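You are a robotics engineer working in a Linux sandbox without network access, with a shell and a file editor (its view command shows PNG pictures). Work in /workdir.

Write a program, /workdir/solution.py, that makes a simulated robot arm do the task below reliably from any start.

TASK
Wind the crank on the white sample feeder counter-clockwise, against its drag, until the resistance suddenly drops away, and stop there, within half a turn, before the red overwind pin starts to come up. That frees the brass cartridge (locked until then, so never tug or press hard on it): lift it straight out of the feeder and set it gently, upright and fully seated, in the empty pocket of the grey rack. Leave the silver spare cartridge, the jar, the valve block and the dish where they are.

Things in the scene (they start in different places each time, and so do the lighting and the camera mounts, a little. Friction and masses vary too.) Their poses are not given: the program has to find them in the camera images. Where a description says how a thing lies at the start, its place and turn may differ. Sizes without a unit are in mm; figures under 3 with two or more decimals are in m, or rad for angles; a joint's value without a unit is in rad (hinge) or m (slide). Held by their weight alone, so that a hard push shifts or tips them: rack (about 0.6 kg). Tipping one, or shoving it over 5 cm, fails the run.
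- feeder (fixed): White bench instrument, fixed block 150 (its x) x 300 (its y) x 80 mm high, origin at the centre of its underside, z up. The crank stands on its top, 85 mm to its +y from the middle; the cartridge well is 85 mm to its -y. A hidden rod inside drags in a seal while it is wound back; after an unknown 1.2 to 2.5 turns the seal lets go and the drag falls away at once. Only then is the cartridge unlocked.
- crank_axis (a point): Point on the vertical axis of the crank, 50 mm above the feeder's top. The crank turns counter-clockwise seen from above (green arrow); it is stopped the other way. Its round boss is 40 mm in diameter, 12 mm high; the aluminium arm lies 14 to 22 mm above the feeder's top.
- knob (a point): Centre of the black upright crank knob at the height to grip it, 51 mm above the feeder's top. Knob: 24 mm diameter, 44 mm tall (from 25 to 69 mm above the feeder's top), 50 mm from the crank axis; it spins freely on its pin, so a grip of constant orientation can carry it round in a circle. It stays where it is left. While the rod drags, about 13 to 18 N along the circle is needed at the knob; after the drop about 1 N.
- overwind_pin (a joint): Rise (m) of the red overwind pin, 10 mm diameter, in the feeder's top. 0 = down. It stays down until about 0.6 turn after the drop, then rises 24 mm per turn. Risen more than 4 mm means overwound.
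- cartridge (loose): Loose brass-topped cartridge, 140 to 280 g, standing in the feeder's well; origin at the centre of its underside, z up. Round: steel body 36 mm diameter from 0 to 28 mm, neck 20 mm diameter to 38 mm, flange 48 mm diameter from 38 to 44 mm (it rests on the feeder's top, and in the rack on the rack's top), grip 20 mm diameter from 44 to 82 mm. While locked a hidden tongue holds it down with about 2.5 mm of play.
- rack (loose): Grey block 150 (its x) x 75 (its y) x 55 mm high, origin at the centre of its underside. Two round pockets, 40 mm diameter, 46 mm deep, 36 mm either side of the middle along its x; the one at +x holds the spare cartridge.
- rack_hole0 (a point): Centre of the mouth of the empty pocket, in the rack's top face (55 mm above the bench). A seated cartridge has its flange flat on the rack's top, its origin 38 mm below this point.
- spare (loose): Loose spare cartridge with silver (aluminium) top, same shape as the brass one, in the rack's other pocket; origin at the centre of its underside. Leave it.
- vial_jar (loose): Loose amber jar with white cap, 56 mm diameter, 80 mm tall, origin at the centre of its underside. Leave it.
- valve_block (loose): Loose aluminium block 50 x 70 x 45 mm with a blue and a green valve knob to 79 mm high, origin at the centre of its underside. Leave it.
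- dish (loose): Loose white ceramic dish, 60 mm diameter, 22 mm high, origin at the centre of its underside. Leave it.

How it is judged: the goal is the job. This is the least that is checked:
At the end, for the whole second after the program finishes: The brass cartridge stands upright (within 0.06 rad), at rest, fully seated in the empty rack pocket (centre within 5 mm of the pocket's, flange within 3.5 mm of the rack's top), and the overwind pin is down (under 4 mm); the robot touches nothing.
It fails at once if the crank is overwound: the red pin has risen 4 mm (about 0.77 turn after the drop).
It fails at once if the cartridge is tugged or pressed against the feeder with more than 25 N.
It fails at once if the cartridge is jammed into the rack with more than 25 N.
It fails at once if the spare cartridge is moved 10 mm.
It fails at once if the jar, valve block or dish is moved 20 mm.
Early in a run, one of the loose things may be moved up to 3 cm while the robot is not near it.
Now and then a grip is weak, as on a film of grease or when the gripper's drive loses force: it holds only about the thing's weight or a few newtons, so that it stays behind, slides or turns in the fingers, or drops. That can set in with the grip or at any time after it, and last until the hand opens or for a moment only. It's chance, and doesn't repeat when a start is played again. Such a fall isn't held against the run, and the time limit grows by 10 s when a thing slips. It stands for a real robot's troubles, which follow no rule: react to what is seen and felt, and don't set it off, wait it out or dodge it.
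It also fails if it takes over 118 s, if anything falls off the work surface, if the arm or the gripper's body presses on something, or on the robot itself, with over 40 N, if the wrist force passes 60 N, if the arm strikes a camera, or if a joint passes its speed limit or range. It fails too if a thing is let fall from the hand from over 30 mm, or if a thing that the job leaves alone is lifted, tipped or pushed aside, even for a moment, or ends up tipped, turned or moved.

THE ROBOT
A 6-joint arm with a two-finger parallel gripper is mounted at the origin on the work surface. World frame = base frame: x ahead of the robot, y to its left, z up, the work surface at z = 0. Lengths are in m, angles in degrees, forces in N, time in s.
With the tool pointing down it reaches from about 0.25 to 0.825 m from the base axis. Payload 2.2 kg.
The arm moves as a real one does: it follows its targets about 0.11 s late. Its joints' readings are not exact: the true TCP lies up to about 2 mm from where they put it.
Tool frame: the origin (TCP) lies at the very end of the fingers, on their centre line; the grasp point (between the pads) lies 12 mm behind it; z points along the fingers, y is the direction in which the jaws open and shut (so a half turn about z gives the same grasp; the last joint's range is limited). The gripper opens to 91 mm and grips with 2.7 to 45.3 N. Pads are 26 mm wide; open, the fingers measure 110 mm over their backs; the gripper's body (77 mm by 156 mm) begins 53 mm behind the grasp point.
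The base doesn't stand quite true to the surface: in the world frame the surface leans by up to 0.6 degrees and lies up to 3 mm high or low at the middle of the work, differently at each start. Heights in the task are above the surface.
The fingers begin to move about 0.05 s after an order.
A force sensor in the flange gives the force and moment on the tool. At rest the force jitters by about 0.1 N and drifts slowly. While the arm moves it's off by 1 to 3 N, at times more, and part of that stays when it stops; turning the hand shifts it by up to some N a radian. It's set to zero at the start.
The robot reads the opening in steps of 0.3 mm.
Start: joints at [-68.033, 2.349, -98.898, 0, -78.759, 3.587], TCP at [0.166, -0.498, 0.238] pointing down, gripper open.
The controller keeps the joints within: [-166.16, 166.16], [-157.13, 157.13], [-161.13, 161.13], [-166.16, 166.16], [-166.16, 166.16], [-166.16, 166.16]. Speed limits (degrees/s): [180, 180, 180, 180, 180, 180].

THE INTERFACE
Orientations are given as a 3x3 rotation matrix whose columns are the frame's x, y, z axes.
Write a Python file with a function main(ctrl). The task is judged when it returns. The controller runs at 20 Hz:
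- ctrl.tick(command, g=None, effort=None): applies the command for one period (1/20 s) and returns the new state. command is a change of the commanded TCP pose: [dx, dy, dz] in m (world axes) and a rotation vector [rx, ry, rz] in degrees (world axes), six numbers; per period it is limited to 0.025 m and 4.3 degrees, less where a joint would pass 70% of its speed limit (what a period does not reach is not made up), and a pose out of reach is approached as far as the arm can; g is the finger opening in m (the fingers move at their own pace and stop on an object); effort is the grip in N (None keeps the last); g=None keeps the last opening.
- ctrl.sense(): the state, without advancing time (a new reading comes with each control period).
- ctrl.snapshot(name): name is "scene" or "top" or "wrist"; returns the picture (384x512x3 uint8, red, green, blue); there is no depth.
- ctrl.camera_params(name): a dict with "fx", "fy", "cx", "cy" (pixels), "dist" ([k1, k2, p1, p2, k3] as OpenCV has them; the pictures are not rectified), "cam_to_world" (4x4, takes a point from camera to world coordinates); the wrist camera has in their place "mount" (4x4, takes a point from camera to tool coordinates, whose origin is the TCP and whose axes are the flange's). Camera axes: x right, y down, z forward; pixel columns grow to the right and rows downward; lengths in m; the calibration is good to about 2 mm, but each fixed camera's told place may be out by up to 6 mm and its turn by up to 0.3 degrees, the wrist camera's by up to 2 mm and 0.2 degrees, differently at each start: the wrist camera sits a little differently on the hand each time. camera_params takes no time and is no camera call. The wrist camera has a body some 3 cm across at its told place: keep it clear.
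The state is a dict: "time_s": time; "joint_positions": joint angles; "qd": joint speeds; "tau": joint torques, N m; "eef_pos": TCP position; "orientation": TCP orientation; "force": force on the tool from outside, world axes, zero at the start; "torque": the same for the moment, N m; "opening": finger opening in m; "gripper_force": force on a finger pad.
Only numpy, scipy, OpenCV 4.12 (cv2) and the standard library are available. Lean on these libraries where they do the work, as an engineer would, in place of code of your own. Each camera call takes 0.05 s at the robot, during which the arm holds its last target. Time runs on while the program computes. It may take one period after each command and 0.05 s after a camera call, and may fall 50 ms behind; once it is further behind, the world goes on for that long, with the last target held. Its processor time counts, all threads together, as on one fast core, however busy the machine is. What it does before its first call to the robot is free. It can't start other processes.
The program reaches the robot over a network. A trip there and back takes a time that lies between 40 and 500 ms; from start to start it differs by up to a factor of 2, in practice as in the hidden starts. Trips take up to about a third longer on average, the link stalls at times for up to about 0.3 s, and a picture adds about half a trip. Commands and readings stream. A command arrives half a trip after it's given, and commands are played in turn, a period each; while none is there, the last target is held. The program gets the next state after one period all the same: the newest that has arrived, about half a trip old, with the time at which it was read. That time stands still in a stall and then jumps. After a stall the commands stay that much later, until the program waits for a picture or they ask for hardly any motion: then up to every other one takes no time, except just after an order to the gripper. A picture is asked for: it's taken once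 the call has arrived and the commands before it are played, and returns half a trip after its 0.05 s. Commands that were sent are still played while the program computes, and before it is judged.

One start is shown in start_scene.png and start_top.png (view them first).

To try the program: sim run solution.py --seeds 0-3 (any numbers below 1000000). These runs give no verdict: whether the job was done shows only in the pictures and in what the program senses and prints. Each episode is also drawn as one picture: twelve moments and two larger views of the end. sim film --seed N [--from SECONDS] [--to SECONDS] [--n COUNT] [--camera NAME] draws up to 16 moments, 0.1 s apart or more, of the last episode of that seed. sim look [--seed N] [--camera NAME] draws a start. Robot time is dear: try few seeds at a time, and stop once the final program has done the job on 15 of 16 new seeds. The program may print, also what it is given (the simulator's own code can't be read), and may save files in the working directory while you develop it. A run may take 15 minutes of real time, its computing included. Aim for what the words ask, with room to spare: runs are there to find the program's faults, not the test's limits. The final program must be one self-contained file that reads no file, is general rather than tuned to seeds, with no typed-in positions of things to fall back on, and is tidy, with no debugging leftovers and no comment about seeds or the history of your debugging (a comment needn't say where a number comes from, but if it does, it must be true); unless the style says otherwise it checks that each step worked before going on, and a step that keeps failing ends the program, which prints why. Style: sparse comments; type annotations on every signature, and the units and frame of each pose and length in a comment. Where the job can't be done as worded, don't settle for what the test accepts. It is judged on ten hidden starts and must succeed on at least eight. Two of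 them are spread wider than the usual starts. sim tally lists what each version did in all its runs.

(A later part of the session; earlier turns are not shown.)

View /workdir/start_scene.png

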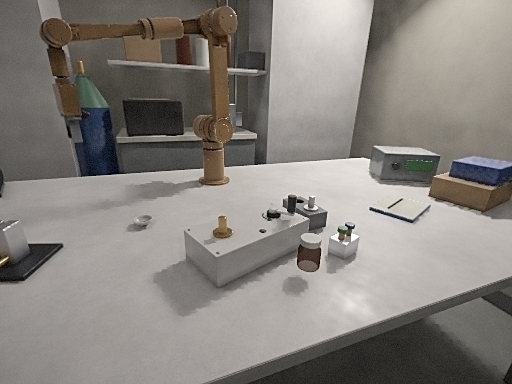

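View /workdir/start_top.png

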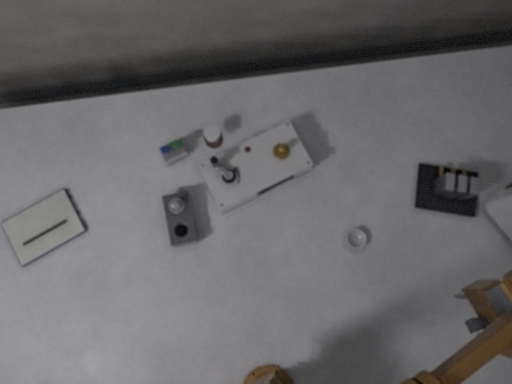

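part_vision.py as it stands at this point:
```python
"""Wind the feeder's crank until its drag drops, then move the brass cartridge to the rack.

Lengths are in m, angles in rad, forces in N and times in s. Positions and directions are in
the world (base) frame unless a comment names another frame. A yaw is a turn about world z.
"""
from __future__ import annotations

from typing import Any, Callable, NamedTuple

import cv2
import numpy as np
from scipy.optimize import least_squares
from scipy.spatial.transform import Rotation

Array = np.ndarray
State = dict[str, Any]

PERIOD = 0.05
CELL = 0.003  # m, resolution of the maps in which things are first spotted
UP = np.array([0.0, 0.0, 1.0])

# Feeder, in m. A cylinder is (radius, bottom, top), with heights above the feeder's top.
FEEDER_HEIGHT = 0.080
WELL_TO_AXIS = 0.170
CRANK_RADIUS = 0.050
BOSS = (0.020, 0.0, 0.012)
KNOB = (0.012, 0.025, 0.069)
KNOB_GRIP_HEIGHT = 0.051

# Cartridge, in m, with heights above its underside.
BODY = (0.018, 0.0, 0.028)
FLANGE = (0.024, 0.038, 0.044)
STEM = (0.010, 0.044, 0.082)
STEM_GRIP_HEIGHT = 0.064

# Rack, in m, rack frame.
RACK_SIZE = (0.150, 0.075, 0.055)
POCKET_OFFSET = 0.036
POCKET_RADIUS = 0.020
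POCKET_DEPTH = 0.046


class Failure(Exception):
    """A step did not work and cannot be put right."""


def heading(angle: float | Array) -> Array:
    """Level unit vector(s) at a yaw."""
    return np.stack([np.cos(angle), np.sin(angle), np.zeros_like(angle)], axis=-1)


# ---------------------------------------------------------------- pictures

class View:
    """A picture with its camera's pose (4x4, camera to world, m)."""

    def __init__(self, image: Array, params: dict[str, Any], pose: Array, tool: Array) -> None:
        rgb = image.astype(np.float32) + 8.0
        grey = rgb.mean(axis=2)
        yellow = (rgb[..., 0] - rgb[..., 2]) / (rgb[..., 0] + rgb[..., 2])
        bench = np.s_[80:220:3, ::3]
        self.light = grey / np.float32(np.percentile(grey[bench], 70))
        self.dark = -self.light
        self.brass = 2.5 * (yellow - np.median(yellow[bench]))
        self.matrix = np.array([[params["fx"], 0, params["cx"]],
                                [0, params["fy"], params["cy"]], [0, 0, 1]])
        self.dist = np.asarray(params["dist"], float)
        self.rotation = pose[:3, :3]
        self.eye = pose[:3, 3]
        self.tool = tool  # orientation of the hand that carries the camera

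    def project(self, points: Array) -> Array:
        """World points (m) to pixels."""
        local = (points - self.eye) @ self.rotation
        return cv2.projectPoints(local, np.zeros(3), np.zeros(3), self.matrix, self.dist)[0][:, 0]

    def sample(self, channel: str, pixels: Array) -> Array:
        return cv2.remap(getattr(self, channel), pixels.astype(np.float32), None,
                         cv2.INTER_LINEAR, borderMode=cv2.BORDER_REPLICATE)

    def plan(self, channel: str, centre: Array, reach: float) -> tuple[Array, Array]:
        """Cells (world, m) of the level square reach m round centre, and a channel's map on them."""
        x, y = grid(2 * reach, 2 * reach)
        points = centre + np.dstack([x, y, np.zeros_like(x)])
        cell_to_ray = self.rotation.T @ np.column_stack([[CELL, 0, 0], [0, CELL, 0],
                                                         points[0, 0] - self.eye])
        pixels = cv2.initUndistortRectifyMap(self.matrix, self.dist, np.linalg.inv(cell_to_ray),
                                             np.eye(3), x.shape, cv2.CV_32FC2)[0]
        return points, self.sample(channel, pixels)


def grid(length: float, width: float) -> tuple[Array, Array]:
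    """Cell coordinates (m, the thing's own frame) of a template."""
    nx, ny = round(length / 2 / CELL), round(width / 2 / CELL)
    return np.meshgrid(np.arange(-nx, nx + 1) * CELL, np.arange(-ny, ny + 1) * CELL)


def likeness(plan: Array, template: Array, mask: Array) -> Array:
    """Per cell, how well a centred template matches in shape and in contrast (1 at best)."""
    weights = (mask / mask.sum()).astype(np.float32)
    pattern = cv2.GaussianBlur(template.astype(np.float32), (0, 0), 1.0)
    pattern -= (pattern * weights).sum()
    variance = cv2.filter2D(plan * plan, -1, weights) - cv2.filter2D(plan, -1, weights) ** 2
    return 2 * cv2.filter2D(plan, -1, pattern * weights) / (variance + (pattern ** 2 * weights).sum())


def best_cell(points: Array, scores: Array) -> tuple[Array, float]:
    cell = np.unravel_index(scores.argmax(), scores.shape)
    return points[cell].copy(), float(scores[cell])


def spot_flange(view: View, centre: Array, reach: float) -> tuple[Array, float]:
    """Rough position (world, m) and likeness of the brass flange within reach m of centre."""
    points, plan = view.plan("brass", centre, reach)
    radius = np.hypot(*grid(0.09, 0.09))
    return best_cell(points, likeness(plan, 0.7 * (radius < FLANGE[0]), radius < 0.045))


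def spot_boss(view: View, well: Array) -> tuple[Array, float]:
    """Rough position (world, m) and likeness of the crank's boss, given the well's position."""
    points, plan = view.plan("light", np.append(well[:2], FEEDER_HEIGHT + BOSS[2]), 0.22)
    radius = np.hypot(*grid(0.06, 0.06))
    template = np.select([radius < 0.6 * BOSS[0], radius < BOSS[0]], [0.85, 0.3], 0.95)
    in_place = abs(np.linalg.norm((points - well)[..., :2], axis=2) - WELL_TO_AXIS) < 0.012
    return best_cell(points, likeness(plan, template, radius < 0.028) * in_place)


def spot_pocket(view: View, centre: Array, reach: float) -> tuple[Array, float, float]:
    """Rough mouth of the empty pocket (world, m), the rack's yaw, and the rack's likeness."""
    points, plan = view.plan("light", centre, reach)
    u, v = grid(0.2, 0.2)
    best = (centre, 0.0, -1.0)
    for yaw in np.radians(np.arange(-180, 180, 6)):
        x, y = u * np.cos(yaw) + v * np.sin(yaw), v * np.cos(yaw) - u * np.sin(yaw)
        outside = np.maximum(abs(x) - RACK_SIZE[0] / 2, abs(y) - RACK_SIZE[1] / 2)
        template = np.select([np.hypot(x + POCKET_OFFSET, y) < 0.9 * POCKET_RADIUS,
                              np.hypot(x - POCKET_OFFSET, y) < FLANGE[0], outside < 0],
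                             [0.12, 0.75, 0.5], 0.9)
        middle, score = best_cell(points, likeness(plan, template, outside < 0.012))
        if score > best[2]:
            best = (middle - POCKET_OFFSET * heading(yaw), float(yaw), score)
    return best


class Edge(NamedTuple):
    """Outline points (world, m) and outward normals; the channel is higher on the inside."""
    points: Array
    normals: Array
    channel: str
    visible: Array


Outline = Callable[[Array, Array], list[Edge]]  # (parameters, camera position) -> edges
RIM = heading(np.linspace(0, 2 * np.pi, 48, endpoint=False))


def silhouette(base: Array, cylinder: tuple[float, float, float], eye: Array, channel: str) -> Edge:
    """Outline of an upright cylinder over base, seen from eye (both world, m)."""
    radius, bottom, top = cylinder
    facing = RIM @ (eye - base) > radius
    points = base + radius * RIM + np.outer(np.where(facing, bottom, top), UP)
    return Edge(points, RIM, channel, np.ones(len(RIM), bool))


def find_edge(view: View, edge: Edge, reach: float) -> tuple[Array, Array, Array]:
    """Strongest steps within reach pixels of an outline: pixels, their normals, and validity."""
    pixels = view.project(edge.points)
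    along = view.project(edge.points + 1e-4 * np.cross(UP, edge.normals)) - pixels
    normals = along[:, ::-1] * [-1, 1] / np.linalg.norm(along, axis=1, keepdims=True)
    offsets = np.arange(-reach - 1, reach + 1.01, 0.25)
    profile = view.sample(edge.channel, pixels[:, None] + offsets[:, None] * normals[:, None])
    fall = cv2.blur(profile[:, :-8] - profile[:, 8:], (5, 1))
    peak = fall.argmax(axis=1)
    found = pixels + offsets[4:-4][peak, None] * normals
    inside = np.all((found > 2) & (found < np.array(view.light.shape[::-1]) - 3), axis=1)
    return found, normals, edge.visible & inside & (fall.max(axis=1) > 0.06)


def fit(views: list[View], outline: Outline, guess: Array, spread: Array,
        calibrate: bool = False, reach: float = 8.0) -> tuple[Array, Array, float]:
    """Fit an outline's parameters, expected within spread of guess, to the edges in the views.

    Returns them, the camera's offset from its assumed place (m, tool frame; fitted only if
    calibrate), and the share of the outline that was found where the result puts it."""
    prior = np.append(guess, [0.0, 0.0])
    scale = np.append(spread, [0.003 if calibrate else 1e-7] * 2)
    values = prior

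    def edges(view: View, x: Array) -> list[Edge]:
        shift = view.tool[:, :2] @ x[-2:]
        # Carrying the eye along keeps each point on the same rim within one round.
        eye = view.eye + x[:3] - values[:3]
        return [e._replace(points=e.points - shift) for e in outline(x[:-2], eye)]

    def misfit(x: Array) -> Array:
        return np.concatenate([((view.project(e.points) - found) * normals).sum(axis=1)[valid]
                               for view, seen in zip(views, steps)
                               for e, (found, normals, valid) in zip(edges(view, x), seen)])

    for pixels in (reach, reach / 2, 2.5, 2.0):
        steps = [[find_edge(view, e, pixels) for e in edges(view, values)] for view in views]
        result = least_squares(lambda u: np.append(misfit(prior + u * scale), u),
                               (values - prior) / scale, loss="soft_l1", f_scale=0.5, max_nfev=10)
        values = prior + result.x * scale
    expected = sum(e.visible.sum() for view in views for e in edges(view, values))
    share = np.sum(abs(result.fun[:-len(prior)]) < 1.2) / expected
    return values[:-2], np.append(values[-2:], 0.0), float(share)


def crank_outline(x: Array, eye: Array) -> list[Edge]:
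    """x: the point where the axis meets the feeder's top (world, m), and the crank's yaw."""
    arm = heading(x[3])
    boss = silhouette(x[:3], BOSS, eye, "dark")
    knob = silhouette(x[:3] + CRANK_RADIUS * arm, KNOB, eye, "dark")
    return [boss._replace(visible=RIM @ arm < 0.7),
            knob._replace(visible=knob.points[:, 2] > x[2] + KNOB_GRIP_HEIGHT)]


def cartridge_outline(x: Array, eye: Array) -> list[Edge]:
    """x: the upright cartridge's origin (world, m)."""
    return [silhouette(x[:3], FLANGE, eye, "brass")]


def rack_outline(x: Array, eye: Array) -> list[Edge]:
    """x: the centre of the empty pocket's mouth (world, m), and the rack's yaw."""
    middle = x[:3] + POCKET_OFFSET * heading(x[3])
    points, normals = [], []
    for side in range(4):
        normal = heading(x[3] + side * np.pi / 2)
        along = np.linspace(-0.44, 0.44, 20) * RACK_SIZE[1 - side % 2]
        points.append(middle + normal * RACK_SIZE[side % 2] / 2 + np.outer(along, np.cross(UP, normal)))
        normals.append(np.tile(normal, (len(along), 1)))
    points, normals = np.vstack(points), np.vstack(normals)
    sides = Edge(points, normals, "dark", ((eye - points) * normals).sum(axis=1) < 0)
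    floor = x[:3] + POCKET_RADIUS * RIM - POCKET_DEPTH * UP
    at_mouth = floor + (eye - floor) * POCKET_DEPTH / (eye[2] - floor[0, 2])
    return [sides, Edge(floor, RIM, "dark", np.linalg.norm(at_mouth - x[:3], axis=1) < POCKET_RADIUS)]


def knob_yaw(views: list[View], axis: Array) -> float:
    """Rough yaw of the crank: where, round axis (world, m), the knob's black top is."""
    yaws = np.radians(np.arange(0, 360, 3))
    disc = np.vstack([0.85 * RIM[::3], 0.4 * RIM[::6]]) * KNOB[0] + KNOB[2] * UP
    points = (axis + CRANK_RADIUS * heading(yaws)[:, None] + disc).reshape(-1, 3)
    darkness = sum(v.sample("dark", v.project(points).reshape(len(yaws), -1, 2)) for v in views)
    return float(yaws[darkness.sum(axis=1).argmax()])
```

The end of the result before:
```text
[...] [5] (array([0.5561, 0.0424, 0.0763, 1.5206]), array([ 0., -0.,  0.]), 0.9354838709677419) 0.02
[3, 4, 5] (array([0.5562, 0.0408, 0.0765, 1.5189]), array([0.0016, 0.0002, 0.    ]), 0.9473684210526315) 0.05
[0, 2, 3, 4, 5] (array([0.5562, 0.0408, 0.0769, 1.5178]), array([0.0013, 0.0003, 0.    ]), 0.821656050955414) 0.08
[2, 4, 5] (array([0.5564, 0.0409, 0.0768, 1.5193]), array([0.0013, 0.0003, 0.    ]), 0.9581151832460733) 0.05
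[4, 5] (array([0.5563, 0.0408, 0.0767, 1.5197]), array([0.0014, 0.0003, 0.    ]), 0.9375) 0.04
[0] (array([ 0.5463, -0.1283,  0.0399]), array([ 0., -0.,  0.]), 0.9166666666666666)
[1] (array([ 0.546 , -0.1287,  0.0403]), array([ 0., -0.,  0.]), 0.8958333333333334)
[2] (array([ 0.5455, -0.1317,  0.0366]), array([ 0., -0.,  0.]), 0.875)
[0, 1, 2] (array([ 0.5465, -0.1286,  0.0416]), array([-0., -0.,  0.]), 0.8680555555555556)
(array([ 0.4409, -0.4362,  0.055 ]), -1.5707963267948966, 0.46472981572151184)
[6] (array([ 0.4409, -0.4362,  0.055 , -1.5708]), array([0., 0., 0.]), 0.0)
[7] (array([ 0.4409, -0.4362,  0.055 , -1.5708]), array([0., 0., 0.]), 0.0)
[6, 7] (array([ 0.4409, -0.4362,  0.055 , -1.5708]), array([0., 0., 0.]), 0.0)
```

```bash
cd /workdir; cat > t2.py <<'E'
from part_vision import *
import pickle
np.set_printoptions(precision=2,suppress=True,linewidth=220)
D=pickle.load(open('d/p1.pkl','rb'));c=D['cams']['top']
v=View(D['top'],c,c['cam_to_world'],np.eye(3))
p,m=v.plan('light',np.array([.52,.34,.055]),.11);print(m[16:56:2,6:70:2])
p,m2=v.plan('light',np.array([.551,.051,.092]),.11);print(m2[27:48,27:48])
cv2.imwrite('m.png',cv2.resize(np.hstack([m,m2])*200,None,fx=6,fy=6))
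E
python3 t2.py
```

View /workdir/m.png

```text
[[0.92 0.9  0.89 0.88 0.87 0.87 0.84 0.84 0.81 0.79 0.77 0.76 0.74 0.7  0.69 0.66 0.63 0.64 0.65 0.65 0.66 0.66 0.7  0.7  0.71 0.71 0.75 0.88 0.96 0.99 0.98 0.98]
 [0.87 0.85 0.83 0.81 0.77 0.75 0.71 0.7  0.66 0.64 0.62 0.62 0.62 0.6  0.61 0.59 0.58 0.58 0.58 0.56 0.53 0.52 0.52 0.5  0.52 0.53 0.56 0.69 0.9  0.97 0.99 1.01]
 [0.78 0.74 0.72 0.68 0.63 0.61 0.59 0.58 0.57 0.57 0.55 0.54 0.53 0.53 0.51 0.49 0.48 0.45 0.47 0.47 0.48 0.51 0.51 0.53 0.55 0.6  0.58 0.6  0.75 0.94 1.   1.  ]
 [0.7  0.68 0.67 0.63 0.59 0.56 0.53 0.51 0.49 0.47 0.45 0.45 0.41 0.41 0.39 0.41 0.45 0.47 0.49 0.5  0.51 0.54 0.57 0.55 0.59 0.59 0.59 0.62 0.66 0.89 0.99 1.  ]
 [0.67 0.64 0.62 0.54 0.47 0.42 0.42 0.41 0.43 0.41 0.41 0.42 0.44 0.45 0.47 0.48 0.52 0.55 0.56 0.58 0.59 0.59 0.59 0.59 0.58 0.59 0.6  0.61 0.64 0.83 0.96 0.98]
 [0.64 0.61 0.58 0.51 0.43 0.44 0.43 0.43 0.45 0.46 0.49 0.5  0.54 0.55 0.56 0.59 0.61 0.6  0.59 0.59 0.58 0.57 0.55 0.56 0.56 0.56 0.59 0.6  0.61 0.81 0.95 0.96]
 [0.63 0.61 0.6  0.57 0.5  0.48 0.52 0.55 0.57 0.59 0.6  0.59 0.6  0.59 0.59 0.6  0.59 0.59 0.58 0.55 0.5  0.53 0.62 0.7  0.7  0.66 0.6  0.56 0.6  0.76 0.93 0.96]
 [0.64 0.62 0.62 0.58 0.54 0.58 0.61 0.59 0.59 0.61 0.62 0.6  0.57 0.54 0.53 0.52 0.52 0.51 0.52 0.49 0.47 0.65 0.72 0.75 0.76 0.76 0.74 0.64 0.58 0.71 0.91 0.97]
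 [0.64 0.62 0.61 0.56 0.51 0.59 0.6  0.6  0.61 0.6  0.54 0.49 0.45 0.46 0.46 0.45 0.46 0.44 0.44 0.39 0.48 0.59 0.6  0.62 0.66 0.72 0.77 0.78 0.61 0.66 0.89 0.97]
 [0.64 0.61 0.59 0.58 0.52 0.54 0.59 0.59 0.61 0.54 0.36 0.29 0.26 0.29 0.38 0.44 0.44 0.43 0.42 0.38 0.46 0.5  0.5  0.58 0.62 0.65 0.72 0.77 0.66 0.65 0.86 0.96]
 [0.64 0.61 0.59 0.59 0.55 0.53 0.58 0.59 0.59 0.45 0.23 0.21 0.21 0.21 0.28 0.44 0.48 0.47 0.45 0.43 0.5  0.53 0.52 0.6  0.67 0.72 0.74 0.74 0.6  0.62 0.81 0.94]
 [0.65 0.64 0.61 0.59 0.54 0.56 0.58 0.6  0.56 0.29 0.2  0.25 0.23 0.21 0.25 0.48 0.58 0.57 0.55 0.52 0.57 0.64 0.63 0.64 0.71 0.75 0.82 0.78 0.6  0.6  0.77 0.94]
 [0.65 0.64 0.63 0.58 0.55 0.52 0.58 0.61 0.56 0.3  0.21 0.21 0.17 0.24 0.28 0.48 0.6  0.58 0.59 0.54 0.54 0.68 0.74 0.71 0.68 0.73 0.73 0.67 0.59 0.57 0.74 0.95]
 [0.64 0.65 0.63 0.6  0.57 0.52 0.56 0.6  0.61 0.45 0.25 0.17 0.15 0.22 0.35 0.55 0.61 0.6  0.58 0.57 0.56 0.58 0.68 0.71 0.68 0.63 0.59 0.57 0.6  0.6  0.71 0.95]
 [0.65 0.65 0.63 0.59 0.57 0.52 0.57 0.59 0.61 0.59 0.45 0.28 0.23 0.34 0.51 0.59 0.59 0.61 0.58 0.58 0.58 0.58 0.57 0.58 0.58 0.57 0.59 0.6  0.63 0.67 0.72 0.92]
 [0.72 0.71 0.68 0.64 0.61 0.56 0.55 0.59 0.6  0.61 0.6  0.54 0.52 0.56 0.57 0.59 0.58 0.59 0.59 0.57 0.58 0.59 0.6  0.63 0.66 0.72 0.75 0.8  0.84 0.9  0.93 0.97]
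 [0.89 0.88 0.87 0.84 0.83 0.7  0.55 0.59 0.59 0.58 0.59 0.59 0.58 0.57 0.58 0.6  0.6  0.62 0.64 0.7  0.74 0.79 0.84 0.88 0.92 0.93 0.93 0.95 0.96 0.97 0.98 1.  ]
 [0.94 0.95 0.95 0.94 0.94 0.85 0.61 0.56 0.58 0.57 0.59 0.6  0.61 0.63 0.71 0.76 0.8  0.86 0.9  0.93 0.95 0.95 0.96 0.97 0.97 0.97 0.97 0.97 0.97 0.97 0.98 1.  ]
 [0.96 0.96 0.96 0.96 0.95 0.93 0.77 0.63 0.66 0.71 0.77 0.82 0.87 0.9  0.92 0.93 0.95 0.96 0.97 0.97 0.98 0.96 0.98 0.98 0.99 0.99 0.98 0.98 0.98 0.99 0.99 1.01]
 [0.95 0.96 0.95 0.97 0.96 0.96 0.92 0.88 0.9  0.91 0.92 0.93 0.95 0.95 0.95 0.96 0.96 0.97 0.99 0.99 0.99 0.98 0.98 1.   1.   1.   0.99 0.99 0.98 1.   1.   1.02]]
[[0.96 0.95 0.93 0.88 0.81 0.73 0.69 0.69 0.73 0.76 0.76 0.74 0.68 0.61 0.55 0.62 0.79 0.91 0.96 0.98 0.99]
 [0.94 0.91 0.84 0.76 0.68 0.66 0.69 0.75 0.8  0.84 0.83 0.79 0.72 0.63 0.59 0.67 0.8  0.91 0.96 0.98 0.99]
 [0.88 0.82 0.71 0.61 0.61 0.64 0.7  0.76 0.79 0.81 0.8  0.76 0.7  0.66 0.7  0.78 0.88 0.94 0.97 0.99 0.98]
 [0.77 0.67 0.56 0.52 0.57 0.6  0.63 0.64 0.65 0.66 0.65 0.63 0.62 0.66 0.75 0.85 0.91 0.95 0.98 0.97 0.97]
 [0.65 0.57 0.5  0.51 0.55 0.54 0.49 0.46 0.43 0.44 0.44 0.46 0.48 0.53 0.63 0.77 0.87 0.94 0.97 0.97 0.97]
 [0.59 0.54 0.52 0.54 0.53 0.45 0.36 0.32 0.3  0.35 0.44 0.51 0.51 0.5  0.53 0.64 0.78 0.89 0.95 0.96 0.96]
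 [0.6  0.57 0.54 0.55 0.48 0.34 0.26 0.27 0.35 0.51 0.63 0.69 0.7  0.66 0.59 0.57 0.67 0.82 0.92 0.96 0.97]
 [0.64 0.6  0.58 0.53 0.4  0.28 0.23 0.33 0.52 0.69 0.79 0.81 0.83 0.81 0.73 0.64 0.63 0.75 0.89 0.94 0.97]
 [0.66 0.64 0.59 0.5  0.38 0.23 0.22 0.44 0.64 0.8  0.84 0.86 0.85 0.85 0.82 0.73 0.66 0.71 0.85 0.93 0.96]
 [0.68 0.66 0.6  0.5  0.35 0.24 0.29 0.53 0.72 0.83 0.84 0.85 0.85 0.87 0.87 0.79 0.68 0.7  0.83 0.93 0.96]
 [0.7  0.67 0.6  0.49 0.35 0.24 0.3  0.52 0.74 0.82 0.85 0.86 0.86 0.87 0.88 0.81 0.68 0.69 0.82 0.92 0.96]
 [0.72 0.66 0.6  0.51 0.36 0.26 0.25 0.47 0.69 0.81 0.86 0.86 0.86 0.86 0.86 0.78 0.67 0.7  0.83 0.92 0.96]
 [0.72 0.69 0.64 0.55 0.41 0.29 0.23 0.38 0.59 0.76 0.83 0.86 0.88 0.86 0.81 0.72 0.65 0.73 0.86 0.92 0.95]
 [0.71 0.67 0.65 0.6  0.5  0.35 0.24 0.29 0.48 0.67 0.79 0.83 0.85 0.84 0.76 0.66 0.65 0.77 0.88 0.93 0.95]
 [0.72 0.69 0.68 0.62 0.55 0.45 0.33 0.27 0.4  0.6  0.75 0.8  0.82 0.81 0.73 0.66 0.71 0.83 0.9  0.93 0.96]
 [0.69 0.68 0.66 0.63 0.59 0.53 0.46 0.4  0.47 0.62 0.75 0.8  0.82 0.82 0.77 0.73 0.79 0.86 0.9  0.93 0.94]
 [0.71 0.68 0.66 0.64 0.63 0.6  0.58 0.55 0.56 0.65 0.75 0.81 0.83 0.85 0.84 0.82 0.84 0.88 0.9  0.92 0.94]
 [0.72 0.69 0.66 0.65 0.65 0.65 0.65 0.63 0.61 0.67 0.74 0.79 0.84 0.89 0.9  0.86 0.86 0.9  0.9  0.92 0.94]
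 [0.71 0.69 0.67 0.65 0.65 0.66 0.68 0.67 0.65 0.68 0.73 0.76 0.83 0.92 0.94 0.9  0.86 0.88 0.89 0.92 0.93]
 [0.71 0.69 0.67 0.65 0.64 0.66 0.68 0.67 0.66 0.67 0.71 0.76 0.82 0.91 0.95 0.9  0.87 0.89 0.9  0.93 0.93]
 [0.71 0.71 0.69 0.66 0.65 0.67 0.68 0.68 0.66 0.66 0.71 0.75 0.8  0.9  0.95 0.91 0.89 0.9  0.91 0.93 0.95]]
[ WARN:0@0.228] global loadsave.cpp:1063 imwrite_ Unsupported depth image for selected encoder is fallbacked to CV_8U.
```

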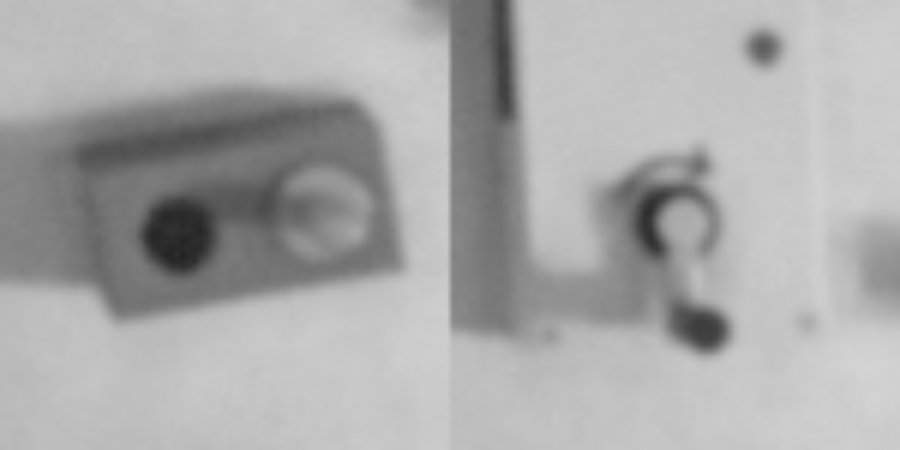

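```bash
cd /workdir; python3 - <<'E'
s=open('part_vision.py').read()
a=s.index('def likeness(');b=s.index('def best_cell')
s=s[:a]+'''def likeness(plan: Array, template: Array, mask: Array) -> Array:
    """Per cell, how well a centred template matches in shape, contrast and level (1 at best)."""
    weights = (mask / mask.sum()).astype(np.float32)
    pattern = cv2.GaussianBlur(template.astype(np.float32), (0, 0), 1.0)
    level = (pattern * weights).sum()
    pattern -= level
    mean = cv2.filter2D(plan, -1, weights)
    energy = cv2.filter2D(plan * plan, -1, weights) - mean ** 2 + (pattern ** 2 * weights).sum()
    return 2 * cv2.filter2D(plan, -1, pattern * weights) / (energy + 0.15 * (mean - level) ** 2)


'''+s[b:]
a=s.index('def spot_boss(');b=s.index('def spot_pocket')
s=s[:a]+'''def spot_boss(view: View, well: Array) -> tuple[Array, float]:
    """Rough position (world, m) of the crank's boss, and the likeness of boss and pin together."""
    points, plan = view.plan("light", np.append(well[:2], FEEDER_HEIGHT + BOSS[2]), 0.22)
    radius = np.hypot(*grid(0.06, 0.06))
    ring = np.select([radius < 0.6 * BOSS[0], radius < BOSS[0]], [0.85, 0.3], 0.9)
    boss = likeness(plan, ring, radius < 0.026)
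    pin = likeness(plan, np.where(radius < PIN_COLLAR, 0.45, 0.95), radius < 0.018)
    pin = cv2.dilate(pin, np.ones((7, 7), np.uint8))
    to_axis = (points - well)[..., :2]
    to_pin = (WELL_TO_PIN[1] * to_axis + WELL_TO_PIN[0] * to_axis[..., ::-1] * [1, -1]) / WELL_TO_AXIS
    pin_cells = (to_pin / CELL + len(plan) // 2).astype(np.float32)
    in_place = abs(np.linalg.norm(to_axis, axis=2) - WELL_TO_AXIS) < 0.012
    return best_cell(points, in_place * (boss + cv2.remap(pin, pin_cells, None, cv2.INTER_LINEAR)) / 2)


'''+s[b:]
s=s.replace("[0.12, 0.75, 0.5], 0.9)","[0.18, 0.75, 0.56], 0.7)").replace("outside < 0.012","outside < -0.003").replace("u, v = grid(0.2, 0.2)","u, v = grid(0.17, 0.17)")
s=s.replace("WELL_TO_AXIS = 0.170","WELL_TO_AXIS = 0.170\nWELL_TO_PIN = (0.045, 0.085)  # feeder frame\nPIN_COLLAR = 0.009  # radius of the dark collar round the overwind pin")
open('part_vision.py','w').write(s)
E
cat >> t1.py <<'E'
p,m=V[2].plan('light',np.array([.6,-.04,.077]),.05);rad=np.hypot(*grid(.06,.06));q=best_cell(p,likeness(m,np.where(rad<.009,.45,.95),rad<.018));print(q)
y=np.array([.5551-.5463,.0414+.1283]);y/=np.linalg.norm(y);d=q[0][:2]-[.5463,-.1283];print(d@[y[1],-y[0]],d@y)
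E
python3 t1.py
```

```text
[([291.0, 191.0], 0.97), ([231.0, 190.0], 0.71), ([131.0, 214.0], 0.85)] -12 [ 0.542 -0.12   0.09 ] [0.4978 0.3465 0.055 ] 1.31
[([278.0, 192.0], 0.97), ([219.0, 187.0], 0.73), ([129.0, 196.0], 0.81)] 0 [ 0.539 -0.084  0.09 ] [0.554 0.354 0.055] 1.3
[([301.0, 178.0], 0.98), ([243.0, 173.0], 0.72), ([156.0, 174.0], 0.79)] 6 [ 0.578 -0.153  0.09 ] [0.6172 0.2752 0.055 ] 1.27
[([305.0, 188.0], 0.97), ([257.0, 156.0], 0.68), ([120.0, 197.0], 0.83)] -18 [ 0.548 -0.162  0.09 ] [0.5498 0.3801 0.055 ] 1.25
[([292.0, 160.0], 0.96), ([234.0, 169.0], 0.79), ([173.0, 238.0], 0.87)] 12 [ 0.632 -0.129  0.09 ] [0.4228 0.2235 0.055 ] 1.21
[([273.0, 213.0], 0.92), ([212.0, 210.0], 0.7), ([131.0, 230.0], 0.81)] 12 [ 0.479 -0.066  0.09 ] [0.4528 0.3465 0.055 ] 1.18
[([262.0, 210.0], 0.98), ([202.0, 202.0], 0.77), ([137.0, 178.0], 0.84)] 0 [ 0.491 -0.036  0.09 ] [0.605 0.33  0.055] 1.19
[([259.0, 184.0], 0.97), ([208.0, 215.0], 0.77), ([513.0, 370.0], 0.78)] -180 [ 0.566 -0.03   0.09 ] [ 0.029 -0.699  0.055] 1.2
[([272.0, 211.0], 0.97), ([214.0, 220.0], 0.73), ([149.0, 211.0], 0.79)] -6 [ 0.485 -0.063  0.09 ] [0.5062 0.2948 0.055 ] 1.27
[([326.0, 221.0], 0.97), ([275.0, 191.0], 0.83), ([128.0, 186.0], 0.8)] -12 [ 0.452 -0.216  0.09 ] [0.5818 0.3555 0.055 ] 1.28
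[([271.0, 239.0], 0.96), ([216.0, 213.0], 0.68), ([122.0, 209.0], 0.75)] 6 [ 0.407 -0.057  0.09 ] [0.5152 0.3742 0.055 ] 1.26
[([280.0, 234.0], 0.98), ([220.0, 223.0], 0.73), ([131.0, 194.0], 0.75)] -6 [ 0.419 -0.084  0.09 ] [0.5572 0.3488 0.055 ] 1.29
[([281.0, 151.0], 0.97), ([229.0, 176.0], 0.75), ([181.0, 230.0], 0.89)] 12 [ 0.662 -0.099  0.09 ] [0.4468 0.1995 0.055 ] 1.33
(array([ 0.542, -0.12 ,  0.09 ]), 0.9681075215339661) (array([0.551, 0.051, 0.092]), 0.7112916707992554) (array([0.4978, 0.3465, 0.055 ]), -0.20943951023931956, 0.8470959067344666)
(array([ 0.548, -0.126,  0.09 ]), 0.869503915309906) (array([0.554, 0.042, 0.092]), 0.580573320388794)
[0.554  0.042  0.08   1.4661]
[2] (array([0.5551, 0.0414, 0.0766, 1.5173]), array([-0.,  0.,  0.]), 1.0) 0.03
[3] (array([0.5543, 0.041 , 0.0764, 1.5125]), array([0., 0., 0.]), 0.9523809523809523) 0.03
[4] (array([0.5558, 0.0399, 0.0783, 1.5171]), array([ 0., -0.,  0.]), 0.9393939393939394) 0.02
[5] (array([0.5561, 0.0423, 0.0764, 1.5205]), array([-0.,  0.,  0.]), 0.9354838709677419) 0.02
[3, 4, 5] (array([0.5562, 0.0408, 0.0764, 1.5188]), array([0.0016, 0.0003, 0.    ]), 0.9473684210526315) 0.06
[0, 2, 3, 4, 5] (array([0.5562, 0.0408, 0.0769, 1.5178]), array([0.0013, 0.0003, 0.    ]), 0.821656050955414) 0.08
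[2, 4, 5] (array([0.5563, 0.0408, 0.0768, 1.5187]), array([0.0013, 0.0003, 0.    ]), 0.9528795811518325) 0.06
[4, 5] (array([0.5563, 0.0408, 0.0768, 1.5196]), array([0.0014, 0.0003, 0.    ]), 0.9375) 0.04
[0] (array([ 0.5463, -0.1283,  0.0399]), array([ 0., -0.,  0.]), 0.9166666666666666)
[1] (array([ 0.546 , -0.1287,  0.0403]), array([ 0., -0.,  0.]), 0.8958333333333334)
[2] (array([ 0.5455, -0.1317,  0.0366]), array([ 0., -0.,  0.]), 0.875)
[0, 1, 2] (array([ 0.5465, -0.1286,  0.0416]), array([-0., -0.,  0.]), 0.8680555555555556)
(array([0.5016, 0.336 , 0.055 ]), -0.20943951023931956, 0.7557281255722046)
[6] (array([ 0.4983,  0.336 ,  0.0565, -0.1776]), array([0., 0., 0.]), 0.8461538461538461)
[7] (array([ 0.4981,  0.3358,  0.0554, -0.1781]), array([0., 0., 0.]), 0.9150943396226415)
[6, 7] (array([ 0.4981,  0.3359,  0.0557, -0.1777]), array([0., 0., 0.]), 0.8809523809523809)
(array([ 0.6  , -0.046,  0.077]), 0.7654960751533508)
0.04936590379719784 0.08497050983891885
```

```bash
cd /workdir; python3 - <<'E'
s=open('part_vision.py').read()
s=s.replace("(0.045, 0.085)","(0.050, 0.085)")
s=s.replace('''    cell = np.unravel_index(scores.argmax(), scores.shape)
''','''    """The best-scoring cell (world, m) within the arm's reach, and its score."""
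    distance = np.hypot(points[..., 0], points[..., 1])
    scores = scores * ((distance > ARM_REACH[0]) & (distance < ARM_REACH[1]))
    cell = np.unravel_index(scores.argmax(), scores.shape)
''').replace("UP = np","ARM_REACH = (0.25, 0.825)  # m from the base axis, tool down\nUP = np")
open('part_vision.py','w').write(s)
E
cat > part_robot.py <<'E'


# ---------------------------------------------------------------- the robot

def pointing_down(yaw: float) -> Array:
    return np.column_stack([heading(yaw), heading(yaw - np.pi / 2), -UP])


class Robot:
    """Keeps track of the commanded TCP pose (world, m) and of the link's delay."""

    def __init__(self, ctrl: Any) -> None:
        self.ctrl = ctrl
        self.state: State = ctrl.sense()
        self.target = np.array(self.state["eef_pos"])
        self.attitude = np.array(self.state["orientation"])
        self.wrist_camera = ctrl.camera_params("wrist")
        self.mount = np.array(self.wrist_camera["mount"])  # camera to tool, m
        self.trips: list[float] = []

    @property
    def position(self) -> Array:
        """The TCP as last read (world, m)."""
        return np.array(self.state["eef_pos"])

    @property
    def force(self) -> Array:
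        return np.array(self.state["force"])

    @property
    def time(self) -> float:
        return self.state["time_s"]

    @property
    def delay(self) -> float:
        """Time from giving a command to reading that the arm has followed it."""
        return 0.16 + (float(np.median(self.trips)) if self.trips else 0.5)

    def step(self, target: Array | None = None, turn: Array | None = None, **gripper: float) -> bool:
        """One period towards target (world, m), turning by a rotation vector; True on a new reading."""
        shift = np.zeros(3) if target is None else target - self.target
        turn = np.zeros(3) if turn is None else turn
        before = self.time
        self.state = self.ctrl.tick(np.append(shift, np.degrees(turn)), **gripper)
        self.target = self.target + shift
        self.attitude = Rotation.from_rotvec(turn).as_matrix() @ self.attitude
        return self.time > before

    def move(self, goal: Array, attitude: Array | None = None, speed: float = 0.25,
             stop: Callable[[], bool] | None = None) -> bool:
        """Ease the TCP straight to goal (world, m) at a mean speed in m/s; False if stopped."""
        start = self.target
        turn = np.zeros(3) if attitude is None else Rotation.from_matrix(attitude @ self.attitude.T).as_rotvec()
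        distance, angle = np.linalg.norm(goal - start), np.linalg.norm(turn)
        duration = max(distance / speed, 2.2 * distance ** 0.5, angle / 0.9, 0.7 * angle ** 0.5)
        shares = (1 - np.cos(np.linspace(0, np.pi, int(duration / PERIOD) + 2))) / 2
        for share, gain in zip(shares[1:], np.diff(shares)):
            if self.step(start + share * (goal - start), gain * turn) and stop and stop():
                return False
        return True

    def settle(self) -> None:
        """Wait until the readings show the arm at rest after the commands given so far."""
        earliest = self.time + self.delay + 0.1
        while self.time < earliest or (max(abs(self.state["qd"])) > 0.6 and self.time < earliest + 1.5):
            self.step()

    def trim(self, goal: Array) -> None:
        """From rest, correct the command so that the TCP reads goal (world, m)."""
        self.move(self.target + goal - self.position)
        self.settle()

    def mean_force(self, count: int = 4) -> Array:
        forces = [self.force]
        while len(forces) < count:
            if self.step():
                forces.append(self.force)
        return np.mean(forces, axis=0)

    def grip(self, opening: float, effort: float) -> float:
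        """Order an opening (m), wait for the fingers to stop, and return the opening reached."""
        self.step(g=opening, effort=effort)
        earliest = self.time + self.delay + 0.15
        seen = [self.state["opening"]]
        while self.time < earliest + 2.5:
            if self.step():
                seen.append(self.state["opening"])
                started = abs(seen[-1] - seen[0]) > 0.001 or self.time > earliest + 0.4
                if started and self.time > earliest and np.ptp(seen[-4:]) < 0.0004:
                    break
        return seen[-1]

    def snapshot(self, camera: str) -> Array:
        self.step()
        before = self.time
        image = self.ctrl.snapshot(camera)
        self.state = self.ctrl.sense()
        self.trips.append(float(np.clip((self.time - before - 0.1) / 1.5, 0.04, 0.7)))
        return image

    def look(self) -> View:
        """Wrist picture with the arm at rest."""
        for _ in range(3):
            for _ in range(6):
                self.step()
            image = self.snapshot("wrist")
            if max(abs(self.state["qd"])) < 0.8:
                break
        tool = np.eye(4)
        tool[:3, :3], tool[:3, 3] = self.state["orientation"], self.position
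        return View(image, self.wrist_camera, tool @ self.mount, tool[:3, :3])

    def overview(self) -> View:
        params = self.ctrl.camera_params("top")
        return View(self.snapshot("top"), params, np.array(params["cam_to_world"]), np.eye(3))
E
cat > part_log.py <<'E'


import pickle as _pk, os as _os, traceback as _tb
class _Rec:
    def __init__(s,c): s.c=c; s.log=[]; s.pics=[]; s.cams={n:c.camera_params(n) for n in ['scene','top','wrist']}; s.p=np.array(c.sense()['eef_pos']); s.g=None; s.e=None
    def tick(s,cmd,g=None,effort=None):
        if g is not None: s.g=g
        if effort is not None: s.e=effort
        if '_fault' in globals(): g,effort=_fault(s,g,effort)
        st=s.c.tick(cmd,g=g,effort=effort); s.p=s.p+np.array(cmd[:3]); s.log.append((s.p,s.g,s.e,st)); return st
    def sense(s): return s.c.sense()
    def camera_params(s,n): return s.c.camera_params(n)
    def snapshot(s,n):
        im=s.c.snapshot(n); s.pics.append((n,im,s.c.sense())); return im
_main=main
def main(ctrl):
    np.set_printoptions(precision=4,suppress=True,linewidth=200)
    r=_Rec(ctrl)
    try: _main(r)
    except Exception: print(_tb.format_exc())
    finally:
        name='d/run_%05d.pkl'%(int(r.cams['top']['cam_to_world'][0,3]*1e8)%100000)
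        _pk.dump(dict(log=r.log,pics=r.pics,cams=r.cams),open(name,'wb')); print(name)
E
cat > part_exp.py <<'E'
def main(ctrl):
    r=Robot(ctrl); top=r.overview()
    well,_=spot_flange(top,np.array([.2,0,.09]),.83); axis,_=spot_boss(top,well)
    V=[]
    r.move(np.r_[axis[:2],.22],pointing_down(-1.0)); V.append(r.look())
    well,s=spot_flange(V[0],well,.08); a2,s2=spot_boss(V[0],well); print(axis,a2,s,s2)
    r.move(np.r_[axis[:2],.20],pointing_down(1.0)); V.append(r.look())
    r.move(np.r_[axis[:2]-[.03,0],.18],pointing_down(0)); V.append(r.look())
    a2[2]=.08
    x,off,sh=fit(V,crank_outline,np.append(a2,knob_yaw(V,a2)),np.array([.01,.01,.004,.2]),True); print(x,off,sh,r.trips)
    k=x[:3]+CRANK_RADIUS*heading(x[3])+UP*(KNOB_GRIP_HEIGHT-.012)
    r.step(g=.05); r.move(k+UP*.05); r.move(k,speed=.06); r.settle(); print(r.position-k); r.trim(k); print(r.position-k)
    f0=r.mean_force(); print('grip',r.grip(0,8),r.mean_force()-f0,r.position-k,r.state['gripper_force']); print(r.grip(0,45),r.mean_force()-f0,r.position-k,r.state['gripper_force'])
    p0=r.target.copy()
    for d in (heading(x[3])*.001,-heading(x[3])*.001,UP*.001,UP*0):
        r.move(p0+d); r.settle(); print(d,r.mean_force()-f0,r.position-k)
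    c=p0-CRANK_RADIUS*heading(x[3]); th=x[3]; low=0
    for i in range(460):
        th+=np.radians(45)*.05*min(1,(i+1)/10)
        r.step(c+CRANK_RADIUS*heading(th))
        d=r.position-x[:3]; a=np.arctan2(d[1],d[0]); F=r.force-f0
        ft=-F@heading(a+np.pi/2)
        if i%4==0 or low: print(i,round(r.time,2),round(np.degrees(th-x[3])),round(np.degrees(a)),'r %.1f z %.1f ft %.1f fr %.1f fz %.1f'%(np.hypot(*d[:2])*1e3,d[2]*1e3,ft,F@heading(a),F[2]),r.state['opening'],round(r.state['gripper_force'],1))
        low=low+1 if ft<5 and i>25 else 0
        if low>12 or np.linalg.norm(F)>42: break
    r.settle(); r.look(); r.grip(.05,20); r.move(r.target+UP*.07); r.look()
E
cat part_vision.py part_robot.py part_exp.py part_log.py > dev.py; sim run dev.py --seeds 1
```

```text
seed 1: ran (35.39 s, 0.14 s of it while the program computed)
  peaks (forces smoothed over 0.04 s; joint_speed as a share of its limit): {'wrist_N': 25.87, 'joint_speed': 0.44}
  printed:
    [0.551 0.051 0.092] [0.554 0.042 0.092] 0.6812307834625244 0.625532329082489
    [0.5561 0.0408 0.0774 1.5167] [0.0009 0.0006 0.    ] 0.9680851063829787 [0.11113333333333332, 0.1333333333333335, 0.12780000000000033, 0.12773333333333384]
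    [ 0.0002 -0.      0.0009]
    [-0.0002 -0.0001  0.    ]
    grip 0.023688 [-0.5141 -0.5531  2.4487] [-0.0001 -0.0004 -0.0001] 7.997241765260696
    0.023436 [-0.6186 -0.7114  2.5128] [-0.0001 -0.0005 -0.    ] 44.99407410621643
    [0.0001 0.001  0.    ] [-0.7316 -0.2432  5.484 ] [-0.0001 -0.0004 -0.0001]
    [-0.0001 -0.001  -0.    ] [-0.529   1.6808  5.5436] [-0.0001 -0.0005 -0.0001]
    [0.    0.    0.001] [-0.6296  1.6782  5.5006] [-0.0001 -0.0005 -0.0001]
    [0. 0. 0.] [-0.5167  1.7133  5.4544] [-0.0001 -0.0005 -0.0001]
    0 15.44 0 87 r 49.5 z 38.9 ft -0.6 fr 1.6 fz 5.7 0.023436 45.0
    4 15.64 3 87 r 49.5 z 38.9 ft -0.7 fr 1.7 fz 5.5 0.023436 45.0
    8 15.84 10 87 r 49.5 z 38.7 ft -0.3 fr 2.4 fz 9.9 0.023436 45.0
    12 16.04 19 90 r 49.3 z 38.9 ft 5.1 fr 5.9 fz 5.4 0.023436 45.0
    16 16.24 28 97 r 49.2 z 39.1 ft 11.1 fr 7.3 fz 2.4 0.023436 45.0
    20 16.44 37 107 r 49.2 z 39.0 ft 7.9 fr 3.2 fz 4.8 0.023436 45.0
    24 16.64 46 115 r 49.2 z 39.1 ft 10.7 fr -1.3 fz 2.9 0.023436 45.0
    28 16.84 55 125 r 49.1 z 39.1 ft 6.9 fr 0.2 fz 5.6 0.023436 45.0
    32 17.04 64 133 r 49.0 z 39.2 ft 9.8 fr 1.6 fz 4.8 0.023436 45.0
    36 17.24 73 143 r 48.9 z 39.1 ft 5.8 fr 4.7 fz 9.0 0.023436 45.0
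    40 17.44 82 151 r 48.9 z 39.2 ft 9.1 fr 4.8 fz 9.0 0.023436 45.0
    44 17.64 91 160 r 48.9 z 39.1 ft 5.7 fr 9.3 fz 14.2 0.023436 45.0
    48 17.84 100 170 r 48.9 z 39.1 ft 9.5 fr 12.0 fz 16.8 0.023436 45.0
    52 18.04 109 179 r 48.9 z 39.1 ft 6.8 fr 12.7 fz 18.8 0.023436 45.0
    56 18.24 118 -171 r 49.1 z 39.1 ft 9.2 fr 9.8 fz 18.7 0.023436 45.0
    60 18.44 127 -162 r 49.5 z 39.0 ft 6.4 fr -1.3 fz 16.6 0.023436 45.0
    64 18.64 136 -153 r 49.5 z 38.9 ft 7.9 fr 2.6 fz 19.6 0.023436 45.0
    68 18.84 145 -144 r 49.5 z 38.9 ft 7.1 fr 5.9 fz 21.7 0.023436 45.0
    72 19.04 154 -133 r 49.6 z 38.9 ft 7.8 fr 5.0 fz 20.8 0.023436 45.0
    76 19.24 163 -125 r 49.8 z 38.8 ft 11.2 fr 4.8 fz 23.3 0.023436 45.0
    80 19.44 172 -115 r 49.9 z 38.8 ft 7.9 fr 5.0 fz 20.5 0.023436 45.0
    84 19.64 181 -107 r 50.1 z 38.7 ft 11.3 fr 4.8 fz 22.3 0.023436 45.0
    88 19.84 190 -97 r 50.2 z 38.7 ft 7.3 fr 4.2 fz 18.7 0.023436 45.0
    92 20.04 199 -88 r 50.4 z 38.6 ft 10.6 fr 3.4 fz 20.2 0.023436 45.0
    96 20.24 208 -79 r 50.7 z 38.6 ft 6.4 fr -3.9 fz 17.0 0.023436 45.0
    100 20.44 217 -71 r 50.9 z 38.4 ft 8.1 fr -5.3 fz 18.7 0.023436 45.0
    104 20.64 226 -63 r 51.0 z 38.4 ft 6.2 fr -4.7 fz 16.8 0.023436 45.0
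    108 20.84 235 -54 r 51.1 z 38.3 ft 8.0 fr -3.3 fz 17.6 0.023436 45.0
    112 21.04 244 -46 r 51.2 z 38.3 ft 11.4 fr -3.2 fz 18.7 0.023436 45.0
    116 21.24 253 -37 r 51.2 z 38.3 ft 7.5 fr -2.4 fz 15.9 0.023436 45.0
    120 21.44 262 -29 r 51.2 z 38.3 ft 10.2 fr -1.4 fz 15.6 0.023436 45.0
    124 21.64 271 -21 r 51.1 z 38.4 ft 6.3 fr 1.6 fz 12.3 0.023436 45.0
    128 21.84 280 -13 r 51.0 z 38.4 ft 8.9 fr 3.6 fz 11.1 0.023436 45.0
    132 22.04 289 -4 r 50.8 z 38.6 ft 6.1 fr 8.5 fz 6.7 0.023436 45.0
    136 22.24 298 5 r 50.7 z 38.6 ft 9.0 fr 8.8 fz 5.7 0.023436 45.0
    140 22.44 307 14 r 50.9 z 38.4 ft 5.7 fr -1.4 fz 7.6 0.023436 45.0
    144 22.64 316 23 r 50.7 z 38.5 ft 8.5 fr 2.5 fz 6.0 0.023436 45.0
    148 22.84 325 31 r 50.5 z 38.6 ft 5.8 fr 5.0 fz 5.0 0.023436 45.0
    152 23.04 334 41 r 50.3 z 38.7 ft 7.5 fr 4.6 fz 3.7 0.023436 45.0
    156 23.24 343 50 r 50.0 z 38.8 ft 7.5 fr 6.9 fz 2.7 0.023436 45.0
    160 23.44 352 60 r 49.9 z 38.8 ft 7.5 fr 5.9 fz 2.9 0.023436 45.0
    164 23.64 361 68 r 49.7 z 38.9 ft 9.4 fr 7.0 fz 1.4 0.023436 45.0
    168 23.84 370 79 r 49.5 z 38.9 ft 7.5 fr 5.9 fz 3.7 0.023436 45.0
    172 24.04 379 87 r 49.3 z 39.0 ft 10.9 fr 6.9 fz 1.5 0.023436 45.0
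    176 24.24 388 98 r 49.2 z 39.0 ft 7.6 fr 6.5 fz 4.9 0.023436 45.0
    180 24.44 397 106 r 49.2 z 39.1 ft 10.4 fr 3.6 fz 3.1 0.023436 45.0
    184 24.64 406 116 r 49.2 z 39.0 ft 6.7 fr -1.4 fz 5.0 0.023436 45.0
    188 24.84 415 124 r 49.1 z 39.1 ft 9.3 fr 0.2 fz 4.1 0.023436 45.0
    192 25.04 424 134 r 49.0 z 39.1 ft 5.5 fr 2.8 fz 8.1 0.023436 45.0
    196 25.24 433 143 r 49.0 z 39.2 ft 8.9 fr 2.3 fz 6.8 0.023436 45.0
    200 25.44 442 151 r 48.9 z 39.1 ft 5.4 fr 5.5 fz 11.4 0.023436 45.0
    204 25.64 451 161 r 48.9 z 39.1 ft 8.0 fr 8.7 fz 13.2 0.023436 45.0
    208 25.84 460 168 r 48.9 z 39.1 ft 9.2 fr 11.7 fz 16.1 0.023436 45.0
    212 26.04 469 179 r 48.9 z 39.1 ft 8.3 fr 12.8 fz 19.1 0.023436 45.0
    216 26.24 478 -172 r 49.1 z 39.1 ft 6.3 fr 10.3 fz 18.1 0.023436 45.0
    220 26.44 487 -162 r 49.5 z 39.0 ft 7.3 fr -2.0 fz 15.9 0.023436 45.0
    224 26.64 496 -153 r 49.4 z 38.9 ft 11.7 fr 5.1 fz 22.1 0.023436 45.0
    228 26.84 505 -143 r 49.5 z 38.9 ft 7.8 fr 5.2 fz 21.0 0.023436 45.0
    232 27.04 514 -134 r 49.6 z 38.8 ft 11.2 fr 5.0 fz 23.4 0.023436 45.0
    236 27.24 523 -124 r 49.8 z 38.8 ft 7.7 fr 4.5 fz 20.9 0.023436 45.0
    240 27.44 532 -116 r 49.9 z 38.7 ft 10.9 fr 4.5 fz 22.3 0.023436 45.0
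    244 27.64 541 -106 r 50.1 z 38.8 ft 6.6 fr 3.8 fz 18.8 0.023436 45.0
    248 27.84 550 -97 r 50.2 z 38.6 ft 9.9 fr 3.9 fz 20.8 0.023436 45.0
    252 28.04 559 -88 r 50.4 z 38.7 ft 6.0 fr 3.5 fz 17.2 0.023436 45.0
    256 28.24 568 -79 r 50.7 z 38.5 ft 8.4 fr -3.0 fz 18.9 0.023436 45.0
    260 28.44 577 -71 r 50.9 z 38.5 ft 5.9 fr -5.3 fz 17.0 0.023436 45.0
    262 28.54 582 -66 r 51.0 z 38.4 ft 6.3 fr -4.7 fz 17.4 0.023436 45.0
    264 28.64 586 -62 r 51.0 z 38.4 ft 7.3 fr -4.0 fz 17.6 0.023436 45.0
    268 28.84 595 -54 r 51.1 z 38.3 ft 10.2 fr -3.5 fz 19.0 0.023436 45.0
    270 28.94 600 -49 r 51.1 z 38.4 ft 4.2 fr -2.7 fz 15.0 0.023436 45.0
    271 28.99 602 -47 r 51.1 z 38.4 ft 4.5 fr -2.5 fz 15.6 0.023436 45.0
    272 29.04 604 -45 r 51.2 z 38.3 ft 5.2 fr -2.9 fz 15.7 0.023436 45.0
    276 29.24 613 -37 r 51.2 z 38.3 ft 7.8 fr -2.3 fz 15.6 0.023436 45.0
    280 29.44 622 -28 r 51.2 z 38.4 ft 3.2 fr 0.1 fz 12.4 0.023436 45.0
    281 29.49 624 -25 r 51.1 z 38.4 ft 3.6 fr 0.4 fz 12.6 0.023436 45.0
    282 29.54 627 -23 r 51.2 z 38.4 ft 4.1 fr 0.7 fz 12.4 0.023436 45.0
    283 29.59 629 -21 r 51.2 z 38.3 ft 4.8 fr 1.1 fz 12.4 0.023436 45.0
    284 29.64 631 -19 r 51.2 z 38.3 ft 5.5 fr 0.8 fz 12.5 0.023436 45.0
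    287 29.79 638 -12 r 51.1 z 38.4 ft 1.9 fr 2.1 fz 10.2 0.023436 45.0
    288 29.84 640 -10 r 51.0 z 38.4 ft 2.4 fr 3.4 fz 10.0 0.023436 45.0
    289 29.89 642 -7 r 51.0 z 38.4 ft 2.7 fr 4.2 fz 9.7 0.023436 45.0
    290 29.94 645 -5 r 51.0 z 38.5 ft 2.9 fr 4.4 fz 9.3 0.023436 45.0
    291 29.99 647 -3 r 50.9 z 38.5 ft 2.4 fr 5.3 fz 8.7 0.023436 45.0
    292 30.04 649 0 r 50.9 z 38.5 ft 1.2 fr 6.2 fz 8.1 0.023436 45.0
    293 30.09 651 2 r 50.8 z 38.5 ft 1.1 fr 6.8 fz 7.3 0.023436 45.0
    294 30.14 654 4 r 50.8 z 38.5 ft 1.3 fr 7.0 fz 7.3 0.023436 45.0
    295 30.19 656 7 r 50.8 z 38.5 ft 1.4 fr 5.9 fz 7.3 0.023436 45.0
    296 30.24 658 9 r 50.8 z 38.5 ft 0.3 fr 4.4 fz 7.9 0.023436 45.0
    297 30.29 660 11 r 50.9 z 38.4 ft 1.0 fr 1.2 fz 8.9 0.023436 45.0
    298 30.34 663 14 r 51.0 z 38.4 ft 1.0 fr -2.2 fz 9.2 0.023436 45.0
    d/run_62659.pkl
seed 1 drawn, picture: /workdir/pics/film_3_1.png
1 run
```

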